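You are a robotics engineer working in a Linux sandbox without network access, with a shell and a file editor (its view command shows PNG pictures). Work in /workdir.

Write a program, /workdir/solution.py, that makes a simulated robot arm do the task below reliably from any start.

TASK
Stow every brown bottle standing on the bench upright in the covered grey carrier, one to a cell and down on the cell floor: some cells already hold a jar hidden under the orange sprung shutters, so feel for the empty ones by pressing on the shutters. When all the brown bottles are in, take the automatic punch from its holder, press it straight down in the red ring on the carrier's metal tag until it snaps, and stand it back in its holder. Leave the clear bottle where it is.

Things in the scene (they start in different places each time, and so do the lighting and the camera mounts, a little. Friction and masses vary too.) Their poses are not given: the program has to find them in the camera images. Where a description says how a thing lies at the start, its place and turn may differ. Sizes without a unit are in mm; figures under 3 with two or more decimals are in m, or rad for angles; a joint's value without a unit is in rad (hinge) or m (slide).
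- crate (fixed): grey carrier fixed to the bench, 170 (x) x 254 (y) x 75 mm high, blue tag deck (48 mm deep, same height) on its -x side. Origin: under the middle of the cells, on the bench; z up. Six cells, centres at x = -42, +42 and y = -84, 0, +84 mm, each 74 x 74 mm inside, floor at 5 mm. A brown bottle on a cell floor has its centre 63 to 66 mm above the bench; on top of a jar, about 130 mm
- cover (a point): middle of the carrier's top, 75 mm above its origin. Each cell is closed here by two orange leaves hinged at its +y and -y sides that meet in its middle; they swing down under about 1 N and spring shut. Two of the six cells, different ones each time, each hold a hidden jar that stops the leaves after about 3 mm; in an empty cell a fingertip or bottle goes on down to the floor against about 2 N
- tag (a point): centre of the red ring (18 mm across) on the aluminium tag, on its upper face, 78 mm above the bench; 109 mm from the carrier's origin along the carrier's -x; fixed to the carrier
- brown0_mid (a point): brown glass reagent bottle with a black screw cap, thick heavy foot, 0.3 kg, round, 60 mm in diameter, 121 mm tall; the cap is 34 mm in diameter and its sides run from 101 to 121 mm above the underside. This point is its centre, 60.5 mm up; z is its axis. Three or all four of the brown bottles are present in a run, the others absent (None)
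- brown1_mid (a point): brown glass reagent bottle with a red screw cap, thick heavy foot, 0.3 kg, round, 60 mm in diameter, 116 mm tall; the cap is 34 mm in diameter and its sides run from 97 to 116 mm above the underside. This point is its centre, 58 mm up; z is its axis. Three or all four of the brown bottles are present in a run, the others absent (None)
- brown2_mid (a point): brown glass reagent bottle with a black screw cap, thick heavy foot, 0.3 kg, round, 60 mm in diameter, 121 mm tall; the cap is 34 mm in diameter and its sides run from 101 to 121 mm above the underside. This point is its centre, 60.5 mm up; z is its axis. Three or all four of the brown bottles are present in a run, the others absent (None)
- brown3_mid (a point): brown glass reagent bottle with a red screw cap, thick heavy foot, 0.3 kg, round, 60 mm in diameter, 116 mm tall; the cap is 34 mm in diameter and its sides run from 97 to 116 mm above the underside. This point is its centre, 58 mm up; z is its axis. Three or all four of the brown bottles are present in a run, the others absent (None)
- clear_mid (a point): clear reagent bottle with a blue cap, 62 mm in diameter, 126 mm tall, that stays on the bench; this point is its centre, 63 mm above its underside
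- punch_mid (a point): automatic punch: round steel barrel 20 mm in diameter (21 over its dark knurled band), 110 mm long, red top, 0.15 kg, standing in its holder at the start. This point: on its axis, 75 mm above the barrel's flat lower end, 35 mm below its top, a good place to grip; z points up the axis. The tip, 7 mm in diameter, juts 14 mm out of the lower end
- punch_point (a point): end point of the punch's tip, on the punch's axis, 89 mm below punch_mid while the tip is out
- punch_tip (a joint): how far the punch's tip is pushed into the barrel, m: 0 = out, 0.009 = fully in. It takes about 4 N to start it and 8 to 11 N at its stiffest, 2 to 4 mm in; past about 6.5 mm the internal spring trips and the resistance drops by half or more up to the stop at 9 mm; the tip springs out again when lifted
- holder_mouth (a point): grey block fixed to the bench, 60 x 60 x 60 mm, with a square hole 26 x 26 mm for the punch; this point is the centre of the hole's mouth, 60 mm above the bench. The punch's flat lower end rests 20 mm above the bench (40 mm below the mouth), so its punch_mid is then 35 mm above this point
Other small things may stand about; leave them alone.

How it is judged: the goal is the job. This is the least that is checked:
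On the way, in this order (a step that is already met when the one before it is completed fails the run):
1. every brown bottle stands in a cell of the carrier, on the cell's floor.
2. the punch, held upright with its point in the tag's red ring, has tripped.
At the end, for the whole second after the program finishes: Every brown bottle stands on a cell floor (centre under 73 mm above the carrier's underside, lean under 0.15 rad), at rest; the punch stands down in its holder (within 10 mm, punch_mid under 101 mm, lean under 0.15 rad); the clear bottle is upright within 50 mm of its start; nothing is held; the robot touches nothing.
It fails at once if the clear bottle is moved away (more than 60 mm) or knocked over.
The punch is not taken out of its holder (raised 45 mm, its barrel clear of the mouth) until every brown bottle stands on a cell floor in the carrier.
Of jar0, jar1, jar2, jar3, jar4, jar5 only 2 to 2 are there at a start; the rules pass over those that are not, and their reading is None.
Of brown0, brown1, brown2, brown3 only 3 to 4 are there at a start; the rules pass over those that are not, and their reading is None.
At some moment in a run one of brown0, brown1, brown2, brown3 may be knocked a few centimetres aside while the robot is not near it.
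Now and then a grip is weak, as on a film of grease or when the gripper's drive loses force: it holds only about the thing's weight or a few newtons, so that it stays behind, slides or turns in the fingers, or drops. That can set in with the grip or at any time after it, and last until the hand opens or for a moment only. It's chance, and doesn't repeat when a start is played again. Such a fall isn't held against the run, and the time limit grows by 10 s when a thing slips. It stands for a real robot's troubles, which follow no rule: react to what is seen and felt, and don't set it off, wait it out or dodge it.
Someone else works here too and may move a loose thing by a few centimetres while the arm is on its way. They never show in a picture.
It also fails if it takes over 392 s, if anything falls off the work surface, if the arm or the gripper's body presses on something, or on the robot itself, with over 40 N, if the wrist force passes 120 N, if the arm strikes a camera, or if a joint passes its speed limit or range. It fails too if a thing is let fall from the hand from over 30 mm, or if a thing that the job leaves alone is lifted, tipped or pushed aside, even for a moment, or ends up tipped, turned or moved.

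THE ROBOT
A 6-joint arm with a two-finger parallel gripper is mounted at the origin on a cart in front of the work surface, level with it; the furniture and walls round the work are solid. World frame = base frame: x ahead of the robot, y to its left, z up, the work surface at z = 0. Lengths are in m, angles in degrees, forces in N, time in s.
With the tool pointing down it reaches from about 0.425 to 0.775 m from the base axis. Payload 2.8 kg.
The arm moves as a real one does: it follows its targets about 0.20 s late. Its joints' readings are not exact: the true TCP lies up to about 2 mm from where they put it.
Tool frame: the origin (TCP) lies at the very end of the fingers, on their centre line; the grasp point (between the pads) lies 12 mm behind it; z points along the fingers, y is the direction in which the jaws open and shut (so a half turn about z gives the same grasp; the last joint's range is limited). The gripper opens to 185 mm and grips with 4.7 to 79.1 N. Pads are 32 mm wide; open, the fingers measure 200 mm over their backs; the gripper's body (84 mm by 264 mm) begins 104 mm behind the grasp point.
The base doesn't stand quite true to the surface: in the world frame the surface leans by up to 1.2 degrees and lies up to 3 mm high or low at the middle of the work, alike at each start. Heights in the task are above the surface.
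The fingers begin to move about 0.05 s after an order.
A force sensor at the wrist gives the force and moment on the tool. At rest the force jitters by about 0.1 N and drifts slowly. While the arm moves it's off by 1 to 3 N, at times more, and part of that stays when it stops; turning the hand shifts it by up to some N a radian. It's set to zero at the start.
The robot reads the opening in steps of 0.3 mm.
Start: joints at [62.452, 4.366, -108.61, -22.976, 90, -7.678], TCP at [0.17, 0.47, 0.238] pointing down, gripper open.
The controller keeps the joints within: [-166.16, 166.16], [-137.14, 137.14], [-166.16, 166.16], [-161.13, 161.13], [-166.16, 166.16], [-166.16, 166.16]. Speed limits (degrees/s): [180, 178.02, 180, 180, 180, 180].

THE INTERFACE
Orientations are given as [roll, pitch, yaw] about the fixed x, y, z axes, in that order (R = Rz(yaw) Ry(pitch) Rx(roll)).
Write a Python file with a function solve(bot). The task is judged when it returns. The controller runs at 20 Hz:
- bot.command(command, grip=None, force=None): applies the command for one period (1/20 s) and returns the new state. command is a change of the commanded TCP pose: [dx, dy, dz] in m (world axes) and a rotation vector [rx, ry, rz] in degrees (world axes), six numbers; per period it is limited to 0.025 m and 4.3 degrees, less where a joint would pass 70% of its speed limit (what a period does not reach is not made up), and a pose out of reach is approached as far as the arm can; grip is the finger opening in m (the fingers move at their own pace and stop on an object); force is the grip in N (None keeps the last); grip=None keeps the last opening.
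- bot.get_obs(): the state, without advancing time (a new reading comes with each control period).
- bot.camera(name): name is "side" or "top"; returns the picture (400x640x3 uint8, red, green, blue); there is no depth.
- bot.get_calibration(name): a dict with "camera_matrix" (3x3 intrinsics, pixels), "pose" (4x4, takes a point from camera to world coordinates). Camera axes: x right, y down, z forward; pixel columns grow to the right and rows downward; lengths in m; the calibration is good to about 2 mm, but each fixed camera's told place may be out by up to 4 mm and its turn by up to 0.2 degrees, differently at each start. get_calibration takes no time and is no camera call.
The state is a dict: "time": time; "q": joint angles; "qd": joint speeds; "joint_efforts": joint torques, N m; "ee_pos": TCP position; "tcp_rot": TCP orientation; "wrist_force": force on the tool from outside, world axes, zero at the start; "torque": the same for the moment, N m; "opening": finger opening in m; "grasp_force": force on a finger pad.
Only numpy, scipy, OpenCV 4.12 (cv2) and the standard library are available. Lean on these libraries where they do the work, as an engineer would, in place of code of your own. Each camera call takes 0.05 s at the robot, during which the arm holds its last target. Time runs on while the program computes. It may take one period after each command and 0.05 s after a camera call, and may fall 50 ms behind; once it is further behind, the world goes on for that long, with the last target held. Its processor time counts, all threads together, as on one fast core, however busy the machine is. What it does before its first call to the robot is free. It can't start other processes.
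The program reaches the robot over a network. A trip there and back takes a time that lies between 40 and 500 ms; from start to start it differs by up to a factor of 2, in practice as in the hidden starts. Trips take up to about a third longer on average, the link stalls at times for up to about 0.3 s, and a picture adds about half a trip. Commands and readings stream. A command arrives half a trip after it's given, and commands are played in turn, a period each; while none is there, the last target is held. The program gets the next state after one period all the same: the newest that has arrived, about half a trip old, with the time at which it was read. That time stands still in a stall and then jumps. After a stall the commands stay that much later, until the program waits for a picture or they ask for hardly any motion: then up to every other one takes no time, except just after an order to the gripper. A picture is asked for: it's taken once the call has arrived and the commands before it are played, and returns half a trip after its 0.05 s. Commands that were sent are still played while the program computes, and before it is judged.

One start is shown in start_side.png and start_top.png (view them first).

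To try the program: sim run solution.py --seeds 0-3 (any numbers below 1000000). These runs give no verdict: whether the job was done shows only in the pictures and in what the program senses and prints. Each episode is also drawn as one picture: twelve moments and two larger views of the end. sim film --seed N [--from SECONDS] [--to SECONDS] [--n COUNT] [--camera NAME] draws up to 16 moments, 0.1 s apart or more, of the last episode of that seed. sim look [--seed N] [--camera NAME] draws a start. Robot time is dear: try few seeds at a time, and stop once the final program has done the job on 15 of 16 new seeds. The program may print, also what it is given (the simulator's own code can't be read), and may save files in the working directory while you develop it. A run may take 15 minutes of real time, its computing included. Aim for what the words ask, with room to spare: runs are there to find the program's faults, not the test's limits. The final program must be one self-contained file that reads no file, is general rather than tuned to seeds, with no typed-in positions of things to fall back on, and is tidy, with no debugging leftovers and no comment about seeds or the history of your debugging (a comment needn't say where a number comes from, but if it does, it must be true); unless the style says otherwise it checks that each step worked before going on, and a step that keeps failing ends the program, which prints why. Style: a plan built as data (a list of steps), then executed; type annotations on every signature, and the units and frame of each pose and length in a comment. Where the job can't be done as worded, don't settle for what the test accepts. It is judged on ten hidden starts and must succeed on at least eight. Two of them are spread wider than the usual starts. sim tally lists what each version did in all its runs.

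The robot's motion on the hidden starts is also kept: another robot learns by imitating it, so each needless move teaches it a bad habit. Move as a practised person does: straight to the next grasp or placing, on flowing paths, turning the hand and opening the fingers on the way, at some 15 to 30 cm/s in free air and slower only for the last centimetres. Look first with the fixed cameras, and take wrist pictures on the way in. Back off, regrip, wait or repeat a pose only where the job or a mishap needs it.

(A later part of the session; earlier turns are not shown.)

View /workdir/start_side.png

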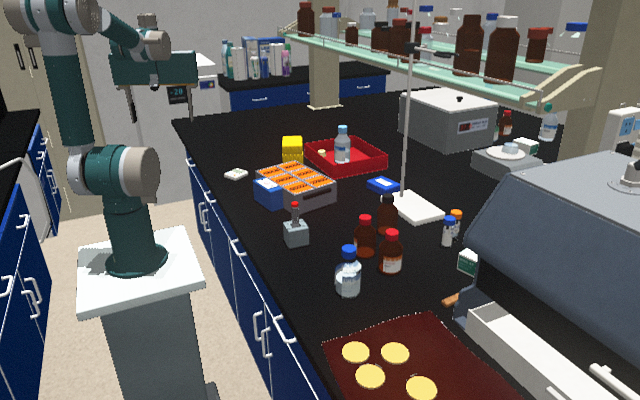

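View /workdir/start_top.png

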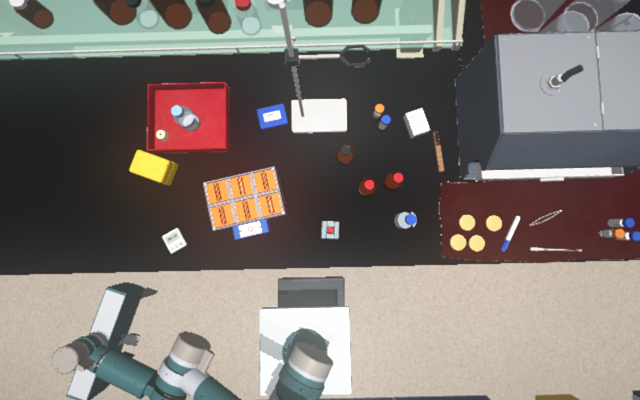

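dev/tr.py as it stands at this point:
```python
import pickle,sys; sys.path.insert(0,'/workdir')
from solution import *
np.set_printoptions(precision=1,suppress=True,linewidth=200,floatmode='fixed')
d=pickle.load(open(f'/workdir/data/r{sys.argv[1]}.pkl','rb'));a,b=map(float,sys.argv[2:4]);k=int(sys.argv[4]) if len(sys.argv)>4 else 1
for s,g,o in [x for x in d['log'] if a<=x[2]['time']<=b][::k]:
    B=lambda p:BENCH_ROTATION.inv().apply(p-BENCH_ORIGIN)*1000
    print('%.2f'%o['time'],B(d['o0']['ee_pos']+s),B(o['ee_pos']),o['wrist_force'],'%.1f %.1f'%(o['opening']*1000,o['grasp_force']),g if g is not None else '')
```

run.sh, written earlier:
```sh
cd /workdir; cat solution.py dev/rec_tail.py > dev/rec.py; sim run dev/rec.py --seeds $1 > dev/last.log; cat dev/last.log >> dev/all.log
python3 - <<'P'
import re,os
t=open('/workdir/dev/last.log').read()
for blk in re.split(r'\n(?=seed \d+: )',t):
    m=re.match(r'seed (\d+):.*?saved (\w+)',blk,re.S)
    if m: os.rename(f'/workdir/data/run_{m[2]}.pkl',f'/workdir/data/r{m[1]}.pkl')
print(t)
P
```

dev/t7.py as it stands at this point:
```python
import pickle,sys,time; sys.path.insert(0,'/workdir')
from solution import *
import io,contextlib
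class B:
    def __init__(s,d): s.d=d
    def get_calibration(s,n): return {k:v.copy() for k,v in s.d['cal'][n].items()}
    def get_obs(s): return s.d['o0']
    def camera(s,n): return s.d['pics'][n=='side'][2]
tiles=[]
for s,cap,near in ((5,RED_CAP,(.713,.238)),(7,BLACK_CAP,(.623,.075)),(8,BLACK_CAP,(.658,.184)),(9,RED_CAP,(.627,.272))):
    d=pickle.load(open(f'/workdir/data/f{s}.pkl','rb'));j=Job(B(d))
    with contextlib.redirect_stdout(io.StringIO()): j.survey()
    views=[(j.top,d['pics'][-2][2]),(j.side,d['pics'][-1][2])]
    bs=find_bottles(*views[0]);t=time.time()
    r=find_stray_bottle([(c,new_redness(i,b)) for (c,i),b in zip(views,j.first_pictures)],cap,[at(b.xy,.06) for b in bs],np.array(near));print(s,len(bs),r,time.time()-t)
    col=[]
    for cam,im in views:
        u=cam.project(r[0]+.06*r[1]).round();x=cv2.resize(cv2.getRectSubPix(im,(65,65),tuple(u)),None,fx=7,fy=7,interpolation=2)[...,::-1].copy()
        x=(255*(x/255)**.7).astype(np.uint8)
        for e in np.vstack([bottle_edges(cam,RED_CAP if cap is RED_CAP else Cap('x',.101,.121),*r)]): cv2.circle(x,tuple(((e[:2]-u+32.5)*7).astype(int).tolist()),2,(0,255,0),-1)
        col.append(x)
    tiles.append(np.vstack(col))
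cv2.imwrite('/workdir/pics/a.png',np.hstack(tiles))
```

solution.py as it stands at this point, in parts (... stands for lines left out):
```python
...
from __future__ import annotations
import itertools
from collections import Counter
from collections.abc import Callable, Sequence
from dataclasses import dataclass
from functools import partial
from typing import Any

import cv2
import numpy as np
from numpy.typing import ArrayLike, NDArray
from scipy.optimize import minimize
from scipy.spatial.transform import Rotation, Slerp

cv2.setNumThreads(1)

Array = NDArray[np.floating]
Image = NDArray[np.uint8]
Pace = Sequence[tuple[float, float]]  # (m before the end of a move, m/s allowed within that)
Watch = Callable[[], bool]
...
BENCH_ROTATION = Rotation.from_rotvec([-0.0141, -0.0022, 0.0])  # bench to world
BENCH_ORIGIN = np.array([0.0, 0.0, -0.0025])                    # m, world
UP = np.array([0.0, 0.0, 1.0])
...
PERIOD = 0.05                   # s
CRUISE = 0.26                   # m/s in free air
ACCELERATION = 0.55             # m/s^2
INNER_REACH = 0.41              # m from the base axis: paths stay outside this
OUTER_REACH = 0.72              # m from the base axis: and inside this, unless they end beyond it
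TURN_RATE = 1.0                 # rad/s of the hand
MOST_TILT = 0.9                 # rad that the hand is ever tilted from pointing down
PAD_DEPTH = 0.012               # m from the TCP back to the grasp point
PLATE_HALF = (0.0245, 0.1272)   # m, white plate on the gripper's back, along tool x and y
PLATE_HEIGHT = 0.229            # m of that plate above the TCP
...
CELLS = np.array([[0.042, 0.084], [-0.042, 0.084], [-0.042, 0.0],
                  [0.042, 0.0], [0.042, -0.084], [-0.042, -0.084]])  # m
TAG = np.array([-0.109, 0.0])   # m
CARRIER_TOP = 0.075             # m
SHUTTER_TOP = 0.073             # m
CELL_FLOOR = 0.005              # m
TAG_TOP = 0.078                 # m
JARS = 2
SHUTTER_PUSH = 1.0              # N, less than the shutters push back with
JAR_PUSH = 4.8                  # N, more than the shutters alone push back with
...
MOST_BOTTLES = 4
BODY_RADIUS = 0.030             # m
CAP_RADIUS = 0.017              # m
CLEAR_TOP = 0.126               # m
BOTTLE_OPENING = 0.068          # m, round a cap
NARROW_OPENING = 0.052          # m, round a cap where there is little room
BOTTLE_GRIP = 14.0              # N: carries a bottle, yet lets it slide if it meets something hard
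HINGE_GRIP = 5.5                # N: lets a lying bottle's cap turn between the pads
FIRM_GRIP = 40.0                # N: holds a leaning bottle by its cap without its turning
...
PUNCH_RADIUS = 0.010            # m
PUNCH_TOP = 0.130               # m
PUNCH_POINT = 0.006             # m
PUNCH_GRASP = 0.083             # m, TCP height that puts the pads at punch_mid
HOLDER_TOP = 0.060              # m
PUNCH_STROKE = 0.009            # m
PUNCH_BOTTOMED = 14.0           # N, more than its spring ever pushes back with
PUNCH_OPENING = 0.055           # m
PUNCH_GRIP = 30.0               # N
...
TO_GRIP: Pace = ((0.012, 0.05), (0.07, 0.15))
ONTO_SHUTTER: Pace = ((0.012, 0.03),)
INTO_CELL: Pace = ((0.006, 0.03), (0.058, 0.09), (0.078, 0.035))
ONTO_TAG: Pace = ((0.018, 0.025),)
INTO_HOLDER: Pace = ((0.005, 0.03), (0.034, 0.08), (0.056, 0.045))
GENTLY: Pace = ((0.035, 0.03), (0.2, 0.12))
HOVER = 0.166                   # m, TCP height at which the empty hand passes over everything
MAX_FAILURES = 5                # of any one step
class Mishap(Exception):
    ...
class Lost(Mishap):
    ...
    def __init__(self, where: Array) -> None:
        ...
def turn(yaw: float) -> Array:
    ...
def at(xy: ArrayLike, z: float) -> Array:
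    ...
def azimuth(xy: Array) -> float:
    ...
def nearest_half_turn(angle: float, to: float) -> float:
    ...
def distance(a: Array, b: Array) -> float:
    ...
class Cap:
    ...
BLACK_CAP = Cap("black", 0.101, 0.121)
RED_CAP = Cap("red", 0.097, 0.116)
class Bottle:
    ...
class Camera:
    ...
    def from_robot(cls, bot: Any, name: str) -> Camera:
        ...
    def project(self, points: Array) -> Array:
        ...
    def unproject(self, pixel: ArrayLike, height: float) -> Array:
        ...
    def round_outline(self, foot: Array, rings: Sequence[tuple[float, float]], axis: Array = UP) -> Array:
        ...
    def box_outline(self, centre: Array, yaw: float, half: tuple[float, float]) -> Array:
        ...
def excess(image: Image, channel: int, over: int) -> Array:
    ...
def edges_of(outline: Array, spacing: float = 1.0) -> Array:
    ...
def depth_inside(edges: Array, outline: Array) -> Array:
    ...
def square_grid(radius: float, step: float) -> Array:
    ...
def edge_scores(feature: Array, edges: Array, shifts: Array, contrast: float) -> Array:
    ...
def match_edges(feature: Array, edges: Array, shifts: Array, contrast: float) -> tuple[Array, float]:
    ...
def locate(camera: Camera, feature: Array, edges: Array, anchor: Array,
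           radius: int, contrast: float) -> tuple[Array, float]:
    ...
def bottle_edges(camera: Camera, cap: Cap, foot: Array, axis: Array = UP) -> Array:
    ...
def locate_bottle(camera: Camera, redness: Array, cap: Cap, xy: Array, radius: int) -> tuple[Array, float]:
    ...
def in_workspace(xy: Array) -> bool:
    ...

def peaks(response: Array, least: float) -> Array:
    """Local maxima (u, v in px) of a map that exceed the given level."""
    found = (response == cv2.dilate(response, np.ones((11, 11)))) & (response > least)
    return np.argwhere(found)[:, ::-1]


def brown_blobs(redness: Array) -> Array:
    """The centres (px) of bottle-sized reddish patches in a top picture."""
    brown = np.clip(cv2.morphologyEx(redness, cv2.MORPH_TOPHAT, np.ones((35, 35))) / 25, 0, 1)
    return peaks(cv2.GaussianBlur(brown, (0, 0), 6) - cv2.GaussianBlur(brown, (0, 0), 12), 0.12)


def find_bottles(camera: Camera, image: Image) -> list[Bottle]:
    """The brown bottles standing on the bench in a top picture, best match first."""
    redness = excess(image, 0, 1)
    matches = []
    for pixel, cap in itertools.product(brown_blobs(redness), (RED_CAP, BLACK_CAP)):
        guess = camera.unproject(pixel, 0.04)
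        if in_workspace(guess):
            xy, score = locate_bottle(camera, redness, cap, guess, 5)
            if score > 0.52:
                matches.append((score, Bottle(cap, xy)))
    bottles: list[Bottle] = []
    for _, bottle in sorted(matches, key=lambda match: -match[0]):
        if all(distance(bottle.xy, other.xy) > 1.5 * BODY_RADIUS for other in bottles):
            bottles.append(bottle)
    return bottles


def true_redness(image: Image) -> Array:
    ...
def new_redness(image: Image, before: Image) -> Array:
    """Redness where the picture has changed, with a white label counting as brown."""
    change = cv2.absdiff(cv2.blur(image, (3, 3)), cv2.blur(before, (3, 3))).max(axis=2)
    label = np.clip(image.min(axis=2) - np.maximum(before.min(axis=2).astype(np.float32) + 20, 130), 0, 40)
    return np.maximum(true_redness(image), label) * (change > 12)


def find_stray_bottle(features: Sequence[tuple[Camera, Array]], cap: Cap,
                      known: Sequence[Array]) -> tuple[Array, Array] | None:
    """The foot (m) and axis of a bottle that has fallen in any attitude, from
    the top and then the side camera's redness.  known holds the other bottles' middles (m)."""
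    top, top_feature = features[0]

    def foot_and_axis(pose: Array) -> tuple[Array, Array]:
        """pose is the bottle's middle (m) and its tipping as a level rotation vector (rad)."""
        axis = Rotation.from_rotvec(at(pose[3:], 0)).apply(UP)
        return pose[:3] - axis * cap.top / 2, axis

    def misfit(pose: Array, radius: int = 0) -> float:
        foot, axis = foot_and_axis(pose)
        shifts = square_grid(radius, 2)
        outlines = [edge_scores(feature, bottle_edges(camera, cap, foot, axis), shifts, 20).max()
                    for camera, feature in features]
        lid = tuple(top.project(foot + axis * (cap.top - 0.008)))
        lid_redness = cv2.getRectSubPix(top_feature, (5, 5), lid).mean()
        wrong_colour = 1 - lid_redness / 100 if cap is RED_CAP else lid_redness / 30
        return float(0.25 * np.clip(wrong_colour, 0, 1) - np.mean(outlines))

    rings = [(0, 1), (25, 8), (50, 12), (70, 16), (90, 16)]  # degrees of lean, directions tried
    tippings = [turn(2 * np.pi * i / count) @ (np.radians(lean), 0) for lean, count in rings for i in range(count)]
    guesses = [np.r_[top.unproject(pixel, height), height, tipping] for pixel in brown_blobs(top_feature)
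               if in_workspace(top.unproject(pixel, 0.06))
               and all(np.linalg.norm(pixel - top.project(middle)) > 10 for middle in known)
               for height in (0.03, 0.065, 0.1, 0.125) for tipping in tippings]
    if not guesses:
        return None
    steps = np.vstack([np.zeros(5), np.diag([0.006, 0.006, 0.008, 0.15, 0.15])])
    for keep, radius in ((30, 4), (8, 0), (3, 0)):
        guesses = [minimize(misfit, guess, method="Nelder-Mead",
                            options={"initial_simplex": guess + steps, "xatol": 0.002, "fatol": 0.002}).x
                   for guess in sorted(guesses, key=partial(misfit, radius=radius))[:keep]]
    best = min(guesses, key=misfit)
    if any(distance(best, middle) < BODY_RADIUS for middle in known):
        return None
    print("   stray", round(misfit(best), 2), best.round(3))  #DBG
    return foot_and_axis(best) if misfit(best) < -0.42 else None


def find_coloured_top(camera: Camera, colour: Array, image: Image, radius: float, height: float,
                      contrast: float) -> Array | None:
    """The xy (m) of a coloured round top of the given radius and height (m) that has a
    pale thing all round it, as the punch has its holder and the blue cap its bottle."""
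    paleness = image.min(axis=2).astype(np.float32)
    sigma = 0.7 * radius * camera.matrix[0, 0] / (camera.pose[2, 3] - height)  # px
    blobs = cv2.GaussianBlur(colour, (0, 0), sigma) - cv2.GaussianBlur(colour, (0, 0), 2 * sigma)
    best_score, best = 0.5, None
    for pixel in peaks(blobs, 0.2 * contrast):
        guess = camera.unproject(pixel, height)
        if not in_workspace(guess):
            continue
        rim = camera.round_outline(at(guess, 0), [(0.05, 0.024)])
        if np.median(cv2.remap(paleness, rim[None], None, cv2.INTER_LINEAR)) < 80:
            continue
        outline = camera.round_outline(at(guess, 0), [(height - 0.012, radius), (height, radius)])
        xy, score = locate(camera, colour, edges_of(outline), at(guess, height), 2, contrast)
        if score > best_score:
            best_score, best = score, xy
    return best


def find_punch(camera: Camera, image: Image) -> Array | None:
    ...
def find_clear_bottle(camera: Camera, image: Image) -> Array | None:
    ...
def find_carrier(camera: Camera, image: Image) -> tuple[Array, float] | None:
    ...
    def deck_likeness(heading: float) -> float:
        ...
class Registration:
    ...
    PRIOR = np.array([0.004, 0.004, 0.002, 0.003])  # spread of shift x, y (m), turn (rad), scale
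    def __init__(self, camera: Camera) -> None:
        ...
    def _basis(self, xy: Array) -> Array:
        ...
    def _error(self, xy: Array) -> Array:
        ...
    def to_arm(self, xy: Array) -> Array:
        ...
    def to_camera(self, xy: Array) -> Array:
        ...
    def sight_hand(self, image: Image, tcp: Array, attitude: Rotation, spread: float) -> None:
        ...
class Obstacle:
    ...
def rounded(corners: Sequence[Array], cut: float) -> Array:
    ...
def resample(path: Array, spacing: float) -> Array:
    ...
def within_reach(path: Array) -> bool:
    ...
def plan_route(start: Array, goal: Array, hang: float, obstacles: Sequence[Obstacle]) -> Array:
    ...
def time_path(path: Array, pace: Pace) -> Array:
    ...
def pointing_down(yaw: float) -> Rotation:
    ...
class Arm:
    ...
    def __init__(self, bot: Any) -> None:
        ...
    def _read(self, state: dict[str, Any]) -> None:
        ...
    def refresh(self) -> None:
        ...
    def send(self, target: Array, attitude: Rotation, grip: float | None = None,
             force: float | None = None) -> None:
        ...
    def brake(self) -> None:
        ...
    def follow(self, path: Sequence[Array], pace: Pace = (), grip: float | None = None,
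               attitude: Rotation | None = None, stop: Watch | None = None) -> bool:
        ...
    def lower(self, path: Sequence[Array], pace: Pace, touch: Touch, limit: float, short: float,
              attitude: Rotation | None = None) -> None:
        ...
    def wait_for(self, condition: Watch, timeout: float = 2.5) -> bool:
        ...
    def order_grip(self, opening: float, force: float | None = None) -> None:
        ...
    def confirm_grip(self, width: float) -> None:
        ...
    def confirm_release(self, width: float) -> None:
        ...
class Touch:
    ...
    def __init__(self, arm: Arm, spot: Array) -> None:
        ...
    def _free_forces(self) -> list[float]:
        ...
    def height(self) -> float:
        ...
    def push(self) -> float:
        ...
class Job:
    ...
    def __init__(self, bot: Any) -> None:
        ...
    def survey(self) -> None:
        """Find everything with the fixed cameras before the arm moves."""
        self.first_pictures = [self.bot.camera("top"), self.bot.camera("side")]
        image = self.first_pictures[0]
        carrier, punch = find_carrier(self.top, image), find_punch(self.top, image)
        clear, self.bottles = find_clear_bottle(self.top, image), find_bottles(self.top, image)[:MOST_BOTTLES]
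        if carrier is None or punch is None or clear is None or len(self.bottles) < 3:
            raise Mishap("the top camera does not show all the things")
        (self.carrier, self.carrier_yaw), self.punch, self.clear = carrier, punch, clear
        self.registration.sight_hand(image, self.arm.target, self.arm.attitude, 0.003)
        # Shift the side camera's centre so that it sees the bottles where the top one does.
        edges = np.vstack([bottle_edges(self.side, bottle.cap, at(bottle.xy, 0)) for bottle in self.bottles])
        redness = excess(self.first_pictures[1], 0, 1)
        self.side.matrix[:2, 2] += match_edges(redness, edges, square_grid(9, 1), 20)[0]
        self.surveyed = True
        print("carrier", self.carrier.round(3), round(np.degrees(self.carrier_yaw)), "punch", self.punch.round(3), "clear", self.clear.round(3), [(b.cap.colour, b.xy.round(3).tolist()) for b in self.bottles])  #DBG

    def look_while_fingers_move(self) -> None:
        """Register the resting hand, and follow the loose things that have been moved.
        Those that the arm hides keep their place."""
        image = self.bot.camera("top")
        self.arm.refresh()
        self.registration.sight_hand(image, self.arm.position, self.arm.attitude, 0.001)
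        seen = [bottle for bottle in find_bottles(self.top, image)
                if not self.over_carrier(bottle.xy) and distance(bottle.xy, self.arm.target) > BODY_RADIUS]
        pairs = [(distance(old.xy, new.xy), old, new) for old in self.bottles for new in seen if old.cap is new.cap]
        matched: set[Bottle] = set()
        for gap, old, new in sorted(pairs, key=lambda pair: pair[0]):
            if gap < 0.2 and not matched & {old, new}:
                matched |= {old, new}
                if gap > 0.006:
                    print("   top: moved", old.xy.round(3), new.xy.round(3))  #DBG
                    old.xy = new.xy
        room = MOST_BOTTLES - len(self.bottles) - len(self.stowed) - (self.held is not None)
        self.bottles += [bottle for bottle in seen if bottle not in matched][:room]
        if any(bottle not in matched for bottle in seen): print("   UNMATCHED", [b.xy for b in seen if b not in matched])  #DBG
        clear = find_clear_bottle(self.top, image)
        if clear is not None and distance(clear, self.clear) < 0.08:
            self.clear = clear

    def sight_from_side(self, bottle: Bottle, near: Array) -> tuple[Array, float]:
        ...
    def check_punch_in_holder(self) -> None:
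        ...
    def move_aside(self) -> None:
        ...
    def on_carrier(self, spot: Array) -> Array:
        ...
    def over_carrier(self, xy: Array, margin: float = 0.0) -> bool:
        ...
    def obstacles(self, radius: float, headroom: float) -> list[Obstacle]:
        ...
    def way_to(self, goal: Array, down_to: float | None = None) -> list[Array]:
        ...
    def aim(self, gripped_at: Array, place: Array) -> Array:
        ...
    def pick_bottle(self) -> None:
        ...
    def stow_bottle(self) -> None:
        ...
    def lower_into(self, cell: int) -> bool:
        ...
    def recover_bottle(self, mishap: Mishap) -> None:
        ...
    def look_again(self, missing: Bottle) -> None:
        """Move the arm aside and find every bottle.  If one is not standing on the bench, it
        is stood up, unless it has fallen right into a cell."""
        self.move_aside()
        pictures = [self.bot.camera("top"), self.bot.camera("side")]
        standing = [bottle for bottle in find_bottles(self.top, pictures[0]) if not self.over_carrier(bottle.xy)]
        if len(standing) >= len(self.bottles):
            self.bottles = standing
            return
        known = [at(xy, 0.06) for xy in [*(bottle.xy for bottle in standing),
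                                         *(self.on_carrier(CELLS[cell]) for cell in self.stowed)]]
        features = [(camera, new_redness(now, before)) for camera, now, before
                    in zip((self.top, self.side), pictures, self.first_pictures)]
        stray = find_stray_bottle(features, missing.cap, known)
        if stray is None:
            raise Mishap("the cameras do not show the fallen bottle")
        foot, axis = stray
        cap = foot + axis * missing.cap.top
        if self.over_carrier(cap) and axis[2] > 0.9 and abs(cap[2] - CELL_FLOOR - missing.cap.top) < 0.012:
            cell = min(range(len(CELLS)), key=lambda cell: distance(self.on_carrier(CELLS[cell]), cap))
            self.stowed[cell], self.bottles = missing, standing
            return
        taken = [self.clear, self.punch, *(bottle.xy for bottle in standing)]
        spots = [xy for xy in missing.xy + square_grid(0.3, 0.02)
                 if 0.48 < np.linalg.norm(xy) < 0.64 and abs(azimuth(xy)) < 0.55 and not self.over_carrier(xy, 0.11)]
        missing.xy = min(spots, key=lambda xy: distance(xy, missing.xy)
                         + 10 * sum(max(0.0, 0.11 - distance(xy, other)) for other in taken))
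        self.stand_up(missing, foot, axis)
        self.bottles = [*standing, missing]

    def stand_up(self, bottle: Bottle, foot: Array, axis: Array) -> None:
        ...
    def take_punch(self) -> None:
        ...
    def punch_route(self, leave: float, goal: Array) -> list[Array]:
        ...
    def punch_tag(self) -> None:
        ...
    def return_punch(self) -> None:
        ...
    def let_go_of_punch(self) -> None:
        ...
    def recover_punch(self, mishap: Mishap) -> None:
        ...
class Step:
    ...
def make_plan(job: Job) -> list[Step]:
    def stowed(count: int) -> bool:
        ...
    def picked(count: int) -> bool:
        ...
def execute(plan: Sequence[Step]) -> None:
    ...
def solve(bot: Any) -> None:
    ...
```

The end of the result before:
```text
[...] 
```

```bash
cd /workdir; python3 - <<'E'
exec(open('/workdir/dev/ed.py').read())
rep("score > 0.52:","score > 0.54:")
between("        carrier, punch = find_carrier","        self.registration.sight_hand(image, self.arm.target",'''        carrier, punch = find_carrier(self.top, image), find_punch(self.top, image)
        clear = find_clear_bottle(self.top, image)
        if carrier is None or punch is None or clear is None:
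            raise Mishap("the top camera does not show the carrier, the punch and the clear bottle")
        (self.carrier, self.carrier_yaw), self.punch, self.clear = carrier, punch, clear
        self.bottles = self.bottles_on_bench(image)
        if len(self.bottles) < 3:
            raise Mishap("the top camera shows fewer than three brown bottles")
''')
rep("    def look_while_fingers_move",'''    def bottles_on_bench(self, image: Image) -> list[Bottle]:
        """The brown bottles that a top picture shows standing outside the carrier."""
        found = [bottle for bottle in find_bottles(self.top, image) if not self.over_carrier(bottle.xy, 0.02)]
        return found[:MOST_BOTTLES - len(self.stowed)]

    def look_while_fingers_move''')
rep('''        seen = [bottle for bottle in find_bottles(self.top, image)
                if not self.over_carrier(bottle.xy) and distance(bottle.xy, self.arm.target) > BODY_RADIUS]''','''        seen = [bottle for bottle in self.bottles_on_bench(image) if distance(bottle.xy, self.arm.target) > BODY_RADIUS]''')
rep("standing = [bottle for bottle in find_bottles(self.top, pictures[0]) if not self.over_carrier(bottle.xy)]","standing = self.bottles_on_bench(pictures[0])")
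save()
E
python3 dev/t8.py; for p in "106" "113" "9 1:42" "111 1:70"; do bash dev/run.sh $p | grep -v "drawn\|saved\|1 run"; done
```

```text
14 0.7 differs 3 3 0.00011400696734934785 4.8460657424589126e-05 0.003440164606155215
122 0.7 differs 3 4 7.30742881795766e-05 2.64417377431964e-05 7.671495267861605e-05
[  0.486   0.067 -12.324   0.595   0.432   0.422   0.428   0.577  -0.455] [ 0.682  0.292 12.412  0.791  0.619  0.633  0.622  0.725 -0.24 ] 0.11327484746774037
seed 106: ran (45.34 s, 0.56 s of it while the program computed)
  peaks (forces smoothed over 0.04 s; joint_speed as a share of its limit): {'wrist_N': 20.88, 'joint_speed': 0.25}
  printed:
       hand [0.17  0.466 0.246] err [-2.7 -3.7] pred [0. 0.] score 0.42
    carrier [0.639 0.123] -1 punch [ 0.512 -0.147] clear [ 0.343 -0.446] [('red', [0.393, -0.258]), ('red', [0.63, -0.077]), ('black', [0.49, -0.365])]
       t 3.8 side red [ 0.63  -0.077] [-1.9 -1. ] 0.83
       hand [ 0.632 -0.074  0.097] err [-2.5 -2.7] pred [-1.8 -2.1] score 0.75
       probe z 72.8 push 8.9
       t 8.7 jar in cell 0
       probe z 69.5 push 2.2
       t 11.9 cell 1 floor z 7.0 push 0.2
       hand [0.601 0.212 0.101] err [-3.4 -2.2] pred [-2.4 -2.8] score 0.71
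       t 15.2 side red [ 0.393 -0.258] [1.2 0.9] 0.87
       hand [ 0.396 -0.255  0.097] err [-2.1 -0.9] pred [-2.6 -2.5] score 0.74
       probe z 69.4 push 2.4
       t 21.7 cell 2 floor z 6.2 push 0.2
       hand [0.6   0.127 0.1  ] err [-3.3 -1.6] pred [-2.8 -2.2] score 0.69
       t 24.9 side black [ 0.49  -0.365] [0.8 0.8] 0.82
       hand [ 0.493 -0.364  0.101] err [-2.1 -0.5] pred [-2.5 -1.3] score 0.70
       probe z 69.8 push 2.6
       t 31.7 cell 3 floor z 5.0 push 8.0
       hand [0.684 0.125 0.104] err [-3.4 -1.9] pred [-3.1 -1.9] score 0.67
       t 38.5 pressed z 68.3 push 15.4
       t 42.0 holder z 6.9 push -0.4
       punch seen 0.84
    The bottles are stowed, the tag is punched and the punch is back in its holder.

seed 113: ran (53.47 s, 0.63 s of it while the program computed)
  peaks (forces smoothed over 0.04 s; joint_speed as a share of its limit): {'wrist_N': 27.14, 'joint_speed': 0.24}
  printed:
       hand [0.17  0.466 0.246] err [4.2 0.9] pred [0. 0.] score 0.53
    carrier [0.488 0.261] 3 punch [ 0.463 -0.172] clear [ 0.59  -0.179] [('red', [0.492, -0.287]), ('red', [0.586, -0.372]), ('black', [0.393, -0.44])]
       t 4.3 side red [ 0.492 -0.287] [0.  0.9] 0.78
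       hand [ 0.49  -0.288  0.097] err [4.2 3.6] pred [2.4 0.6] score 0.77
       probe z 69.2 push 2.7
       t 12.1 cell 0 floor z 6.0 push 0.3
       hand [0.522 0.346 0.1  ] err [4.1 2.9] pred [3.7 2.5] score 0.74
       t 16.1 side red [ 0.586 -0.372] [-0.2  0.6] 0.84
       hand [ 0.582 -0.375  0.097] err [4.1 3.5] pred [4.  3.4] score 0.78
       probe z 69.6 push 2.3
       t 24.3 cell 1 floor z 5.7 push 0.5
       hand [0.438 0.342 0.1  ] err [3.8 2.6] pred [4.  2.8] score 0.70
       t 28.5 side black [ 0.393 -0.44 ] [ 0.4 -1.2] 0.73
       hand [ 0.39  -0.443  0.101] err [4.7 4.3] pred [4.2 3.5] score 0.71
       probe z 76.0 push 8.4
       t 34.9 jar in cell 2
       probe z 69.4 push 2.7
       t 38.0 cell 3 floor z 7.8 push 18.4
       hand [0.527 0.261 0.105] err [3.9 3.5] pred [3.9 2.9] score 0.75
       t 45.9 pressed z 68.3 push 15.7
       t 49.8 holder z 7.7 push -0.3
       punch seen 0.87
    The bottles are stowed, the tag is punched and the punch is back in its holder.

seed 9: ran (39.46 s, 12.53 s of it while the program computed)
  peaks (forces smoothed over 0.04 s; joint_speed as a share of its limit): {'wrist_N': 7.25, 'joint_speed': 0.27}; upsets: ['brown0 was moved 22 mm at 5.1 s']
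  printed:
       hand [0.17  0.466 0.246] err [5.  1.4] pred [0. 0.] score 0.56
    carrier [0.598 0.188] 7 punch [ 0.597 -0.032] clear [ 0.689 -0.158] [('red', [0.648, -0.316]), ('red', [0.536, -0.159]), ('black', [0.507, -0.307]), ('black', [0.398, -0.254])]
       t 3.9 side red [ 0.536 -0.159] [0.7 2.1] 0.83
       hand [ 0.533 -0.16   0.096] err [5.  2.5] pred [2.9 0.8] score 0.78
       TEST DROP at [0.61  0.252 0.217]
    Could not stow bottle 1: it slipped out of the fingers near [0.627 0.272 0.188].
       stray -0.36 [ 0.63   0.292  0.108 -1.426  0.735]
    Could not stow bottle 1: the cameras do not show the fallen bottle.
       stray -0.44 [ 0.64   0.309  0.084 -1.509  1.296]
    Could not stow bottle 1: the fingers closed to 51 mm, not 34.
       stray -0.36 [ 0.627  0.291  0.108 -1.467  0.684]
    Could not stow bottle 1: the cameras do not show the fallen bottle.
       stray -0.36 [ 0.627  0.291  0.108 -1.462  0.69 ]
    Could not stow bottle 1: the cameras do not show the fallen bottle.
    Stopping, as that step has failed 5 times.

seed 111: ran (66.74 s, 0.88 s of it while the program computed)
  peaks (forces smoothed over 0.04 s; joint_speed as a share of its limit): {'wrist_N': 23.08, 'joint_speed': 0.25}; upsets: ['brown0 knocked at 13.7 s']
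  printed:
       hand [0.17  0.466 0.246] err [ 0.2 -3.6] pred [0. 0.] score 0.25
    carrier [0.599 0.209] 4 punch [ 0.512 -0.18 ] clear [ 0.404 -0.21 ] [('red', [0.516, -0.286]), ('red', [0.689, -0.193]), ('black', [0.502, -0.452]), ('black', [0.38, -0.373])]
       t 4.5 side red [ 0.689 -0.193] [-2.  -0.8] 0.91
       hand [ 0.69  -0.193  0.097] err [-1.5 -2.5] pred [0. 0.] score 0.61
       TEST DROP at [0.636 0.3   0.158]
       probe z 69.2 push 2.5
       t 11.4 cell 0 floor z 9.9 push 14.2
       hand [0.637 0.299 0.1  ] err [-0.4 -1. ] pred [-1.3 -2.4] score 0.52
       t 15.1 side red [ 0.516 -0.286] [0.3 0. ] 0.95
       hand [ 0.518 -0.284  0.097] err [-0.4 -1.4] pred [-1.4 -2. ] score 0.75
       top: moved [ 0.38  -0.373] [ 0.36  -0.442]
    Could not stow bottle 2: it slipped out of the fingers near [ 0.514 -0.282  0.129].
       t 19.0 side red [ 0.516 -0.286] [-1.3  1.2] 0.95
       hand [ 0.517 -0.284  0.096] err [-0.4 -1.4] pred [-1.  -1.7] score 0.75
       probe z 73.1 push 11.2
       t 25.2 jar in cell 1
       probe z 73.0 push 12.1
       t 27.0 jar in cell 2
       t 29.9 cell 3 floor z 6.1 push 0.6
       hand [0.643 0.214 0.1  ] err [ 0.5 -2.5] pred [-0.5 -1.5] score 0.73
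       t 33.8 side black [ 0.502 -0.452] [0.5 0.7] 0.88
       hand [ 0.504 -0.45   0.101] err [-0.6 -0.9] pred [-0.8 -1.6] score 0.66
       t 40.5 cell 4 floor z 5.0 push 6.5
       hand [0.647 0.131 0.104] err [-0.  -2.1] pred [-0.3 -1.8] score 0.71
       t 44.3 side black [ 0.36  -0.442] [ 1.7 -1.1] 0.88
       hand [ 0.361 -0.44   0.101] err [-0.6 -0.2] pred [-0.6 -1.2] score 0.61
       t 51.5 cell 5 floor z 6.1 push 0.2
       hand [0.563 0.126 0.104] err [ 0.3 -2. ] pred [-0.1 -1.7] score 0.71
       t 59.1 pressed z 68.3 push 15.7
       t 62.9 holder z 7.0 push -0.4
       punch seen 0.94
    The bottles are stowed, the tag is punched and the punch is back in its holder.
```

```bash
cd /workdir; python3 dev/tr.py 113 30.2 31.6 2; python3 - <<'E'
import pickle,sys; sys.path.insert(0,'/workdir')
from solution import *
d=pickle.load(open('/workdir/data/r9.pkl','rb'));print([(n,i) for n,i,_ in d['pics']])
P=d['pics'];d['pics']=P[:2]+P[4:6];pickle.dump(d,open('/workdir/data/f90.pkl','wb'))
o=[]
for k in(0,1):
    f=new_redness(P[4+k][2],P[k][2]);g=cv2.cvtColor(np.clip(f*4,0,255).astype(np.uint8),8)
    if k==0:
        for u in brown_blobs(f): cv2.circle(g,tuple(u.tolist()),3,(0,255,0))
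    o.append(np.hstack([P[4+k][2][...,::-1],g]))
cv2.imwrite('/workdir/pics/a.png',cv2.resize(np.vstack(o),None,fx=1.4,fy=1.4))
E
```

View /workdir/pics/a.png

```text
30.47 [ 389.2 -443.3   99.8] [ 389.7 -443.2  100.6] [-1.1 -2.9  2.7] 32.8 13.5 
30.55 [ 389.2 -443.3  105.0] [ 389.7 -443.2  100.5] [-1.1 -2.7  3.7] 32.8 13.5 
30.64 [ 389.2 -442.8  115.8] [ 389.7 -443.3  100.6] [-1.4 -2.7  4.9] 32.8 13.6 
30.76 [ 389.3 -441.5  131.8] [ 389.7 -443.3  100.5] [-1.4 -2.5  4.8] 32.8 13.6 
30.87 [ 389.6 -437.6  152.9] [ 388.4 -441.4  100.7] [ 1.2 -4.5 -1.4] 32.8 13.5 
30.97 [ 390.1 -430.6  174.2] [ 386.5 -438.7  104.7] [-0.6 -2.8 -5.7] 32.8 13.5 
31.07 [ 390.9 -420.2  193.1] [ 386.8 -439.3  117.7] [ 0.7 -3.8 -3.8] 32.8 13.5 
31.18 [ 391.9 -407.0  209.7] [ 386.2 -438.1  136.4] [ 0.5 -4.3 -3.3] 32.8 13.5 
31.27 [ 393.1 -390.9  223.6] [ 386.5 -434.4  154.8] [-0.6 -4.2 -2.6] 32.8 13.5 
31.37 [ 394.6 -371.7  235.1] [ 387.4 -427.1  174.9] [ 0.3 -4.0 -2.9] 32.8 13.5 
31.43 [ 396.2 -349.7  244.3] [ 388.2 -420.3  187.3] [-0.7 -3.6 -4.1] 32.8 13.5 
31.57 [ 398.0 -325.3  250.6] [ 389.9 -402.6  209.1] [-0.3 -3.6 -2.7] 32.8 13.5 
[('top', 0), ('side', 0), ('side', 66), ('top', 88), ('top', 204), ('side', 204), ('top', 205), ('side', 205), ('top', 421), ('side', 421), ('top', 422), ('side', 422), ('top', 422), ('side', 422)]
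```

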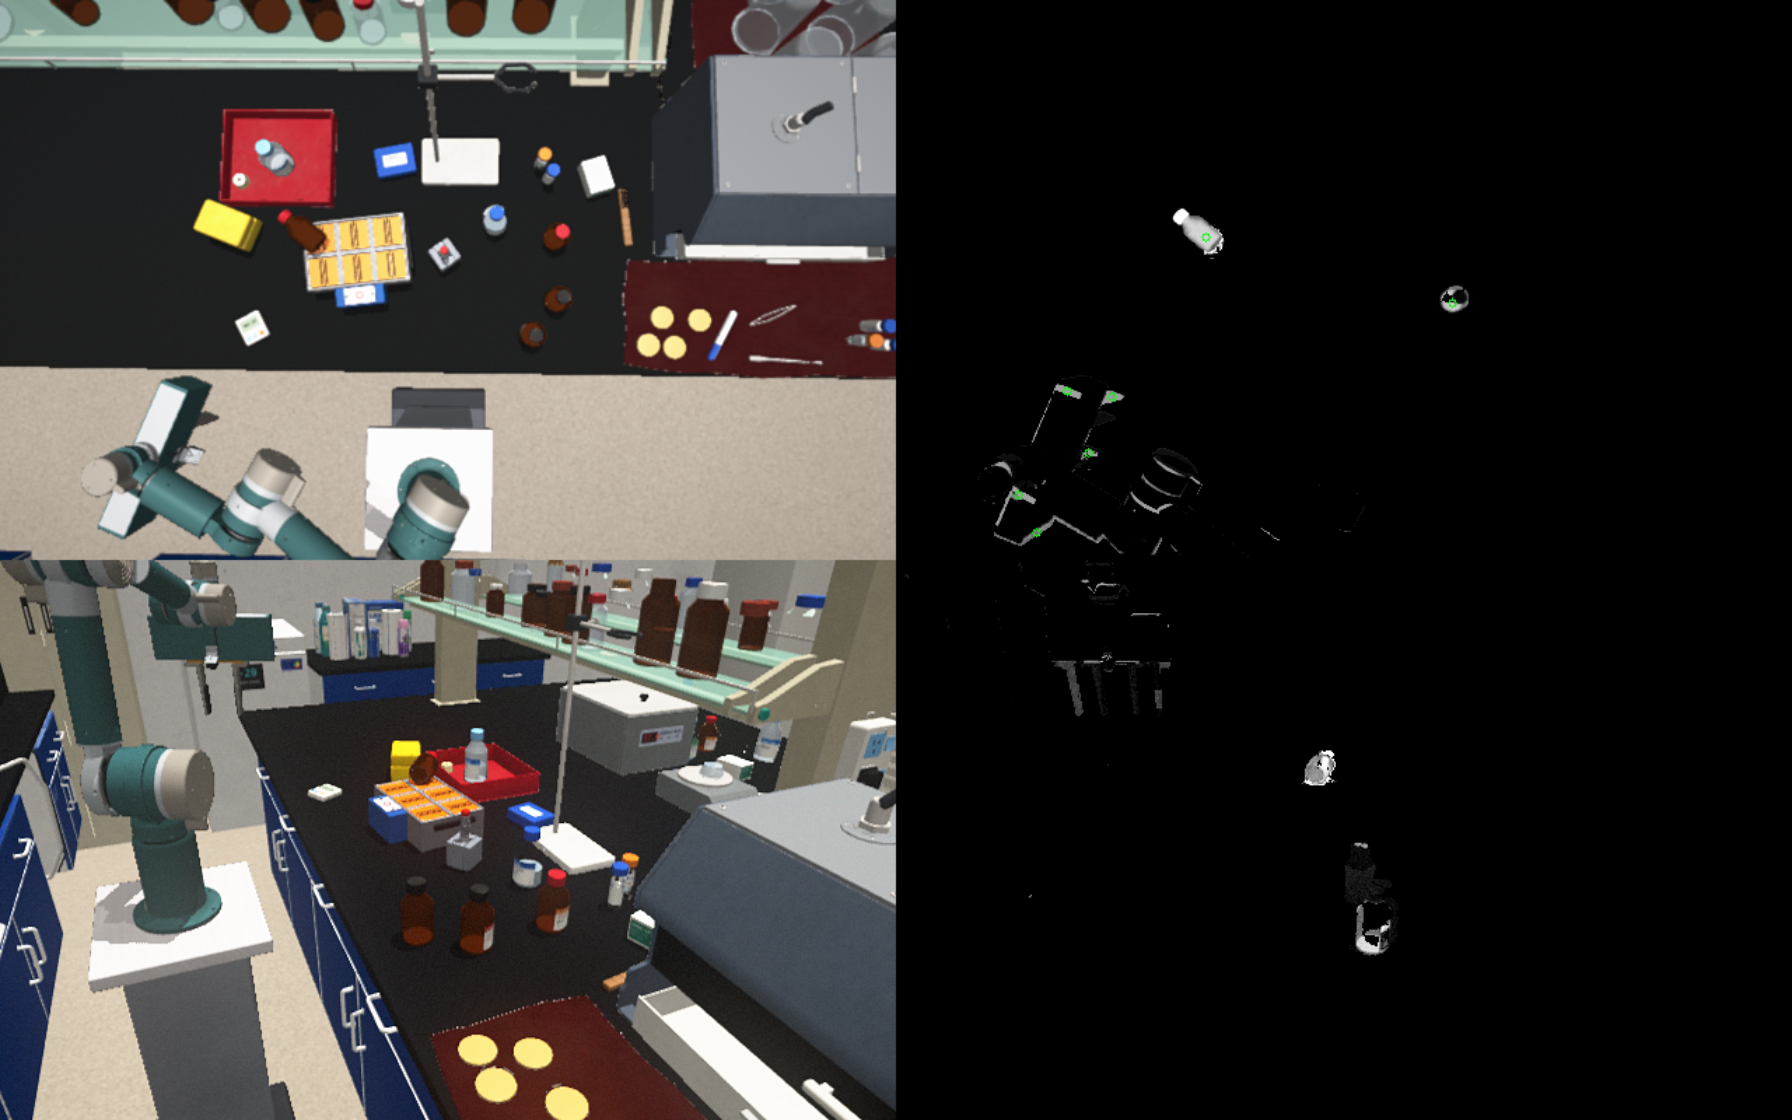

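```bash
cd /workdir; python3 - <<'E'
exec(open('/workdir/dev/ed.py').read())
rep("from scipy.optimize import minimize","from scipy.optimize import differential_evolution")
between("def find_stray_bottle","def find_coloured_top",'''def find_stray_bottle(features: Sequence[tuple[Camera, Array]], cap: Cap,
                      known: Sequence[Array]) -> tuple[Array, Array] | None:
    """The foot (m) and axis of a bottle that has fallen in any attitude, from the top and
    then the side camera's new redness.  known holds the other bottles' xy (m)."""
    top, top_feature = features[0]
    mask = (top_feature > 18).astype(np.uint8)
    for xy in known:
        outline = top.round_outline(at(xy, 0), [(0, 0.036), (0.095, 0.036), (0.13, 0.022)])
        cv2.fillConvexPoly(mask, outline.round().astype(np.int32), 0)
    _, labels, stats, centres = cv2.connectedComponentsWithStats(cv2.morphologyEx(mask, cv2.MORPH_OPEN, np.ones((3, 3))))
    areas = [area * in_workspace(top.unproject(centre, 0.06)) for area, centre in zip(stats[1:, 4], centres[1:])]
    if max(areas, default=0) < 60:
        return None
    label = 1 + int(np.argmax(areas))
    patch = np.argwhere(labels == label)[::4, ::-1]

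    def foot_and_axis(pose: Array) -> tuple[Array, Array]:
        """pose: its middle's place in the top picture (px) and height (m), and its tipping as
        a level rotation vector (rad)."""
        axis = Rotation.from_rotvec(at(pose[3:], 0)).apply(UP)
        return at(top.unproject(pose[:2], pose[2]), pose[2]) - axis * cap.top / 2, axis

    def misfit(pose: Array) -> float:
        foot, axis = foot_and_axis(pose)
        edges = [bottle_edges(camera, cap, foot, axis) for camera, _ in features]
        outlines = [edge_scores(feature, rows, np.zeros((1, 2)), 20)[0] for (_, feature), rows in zip(features, edges)]
        uncovered = np.mean(depth_inside(patch, cv2.convexHull(edges[0][:, :2].astype(np.float32))[:, 0]) < -1)
        lid_redness = cv2.getRectSubPix(top_feature, (5, 5), tuple(top.project(foot + axis * (cap.top - 0.008)))).mean()
        wrong_colour = np.clip(1 - lid_redness / 100 if cap is RED_CAP else lid_redness / 30, 0, 1)
        return float(0.25 * wrong_colour + 0.5 * uncovered - np.mean(outlines))

    u, v = centres[label]
    fit = differential_evolution(misfit, [(u - 9, u + 9), (v - 9, v + 9), (0.025, 0.14), (-1.7, 1.7), (-1.7, 1.7)],
                                 strategy="currenttobest1bin", popsize=20, maxiter=45, polish=False, rng=0)
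    print("   stray", round(fit.fun, 2), fit.x.round(3))  #DBG
    return foot_and_axis(fit.x) if fit.fun < -0.35 else None


''')
between("def brown_blobs","def find_bottles","")
rep('''    redness = excess(image, 0, 1)
    matches = []''','''    redness = excess(image, 0, 1)
    brown = np.clip(cv2.morphologyEx(redness, cv2.MORPH_TOPHAT, np.ones((35, 35))) / 25, 0, 1)
    blobs = peaks(cv2.GaussianBlur(brown, (0, 0), 6) - cv2.GaussianBlur(brown, (0, 0), 12), 0.12)
    matches = []''')
rep("itertools.product(brown_blobs(redness),","itertools.product(blobs,")
between("        known = [at(xy","        features = ","        known = [*(bottle.xy for bottle in standing), *(self.on_carrier(CELLS[cell]) for cell in self.stowed)]\n")
save()
s=open('/workdir/dev/t7.py').read()
s=s.replace("(.627,.272))):","(.627,.272)),(90,RED_CAP,0)):").replace("[at(b.xy,.06) for b in bs],np.array(near))","[b.xy for b in bs])").replace("find_bottles(*views[0])","j.bottles_on_bench(views[0][1])").replace("fx=7,fy=7","fx=6,fy=6").replace("*7)","*6)")
open('/workdir/dev/t7.py','w').write(s)
E
python3 dev/t7.py; sed -i 's/rng=0/rng=1/' solution.py; python3 dev/t7.py | grep stray;  sed -i 's/rng=1/rng=0/' solution.py
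```

View /workdir/pics/a.png

```text
   stray -0.7 [ 2.45499e+02  1.51067e+02  1.05000e-01 -6.39000e-01  7.70000e-02]
5 3 (array([0.69381936, 0.15595011, 0.0584918 ]), array([0.07163934, 0.59552389, 0.80013693])) 2.8687758445739746
   stray -0.58 [ 3.20288e+02  1.82884e+02  3.30000e-02 -1.39500e+00 -6.40000e-01]
7 2 (array([ 0.60262817, -0.13859024,  0.0306447 ]), array([-0.41643067,  0.90846515,  0.03572902])) 3.6090996265411377
   stray -0.56 [2.87108e+02 1.73682e+02 1.06000e-01 7.91000e-01 5.30000e-02]
8 2 (array([0.61778269, 0.08452769, 0.06391176]), array([ 0.04777502, -0.71086786,  0.7017011 ])) 3.690683364868164
   stray -0.62 [ 2.15830e+02  1.66684e+02  9.60000e-02 -1.39600e+00  8.29000e-01]
9 4 (array([0.60799104, 0.26557237, 0.09865468]), array([ 0.50978804,  0.85871701, -0.05216565])) 3.2883076667785645
   stray -0.58 [ 2.14557e+02  1.62977e+02  9.60000e-02 -1.02900e+00  8.82000e-01]
90 3 (array([0.61349457, 0.27713621, 0.08333185]), array([0.6355206 , 0.74187804, 0.21384698])) 3.291708469390869
   stray -0.7 [ 2.45462e+02  1.50906e+02  1.05000e-01 -6.47000e-01  9.30000e-02]
   stray -0.58 [ 3.19824e+02  1.83114e+02  3.30000e-02 -1.27100e+00 -7.03000e-01]
   stray -0.58 [2.87298e+02 1.73487e+02 1.07000e-01 7.89000e-01 1.80000e-02]
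   stray -0.63 [ 2.15978e+02  1.66359e+02  9.50000e-02 -1.37700e+00  8.91000e-01]
   stray -0.58 [ 2.14137e+02  1.63357e+02  9.40000e-02 -9.98000e-01  8.73000e-01]
```

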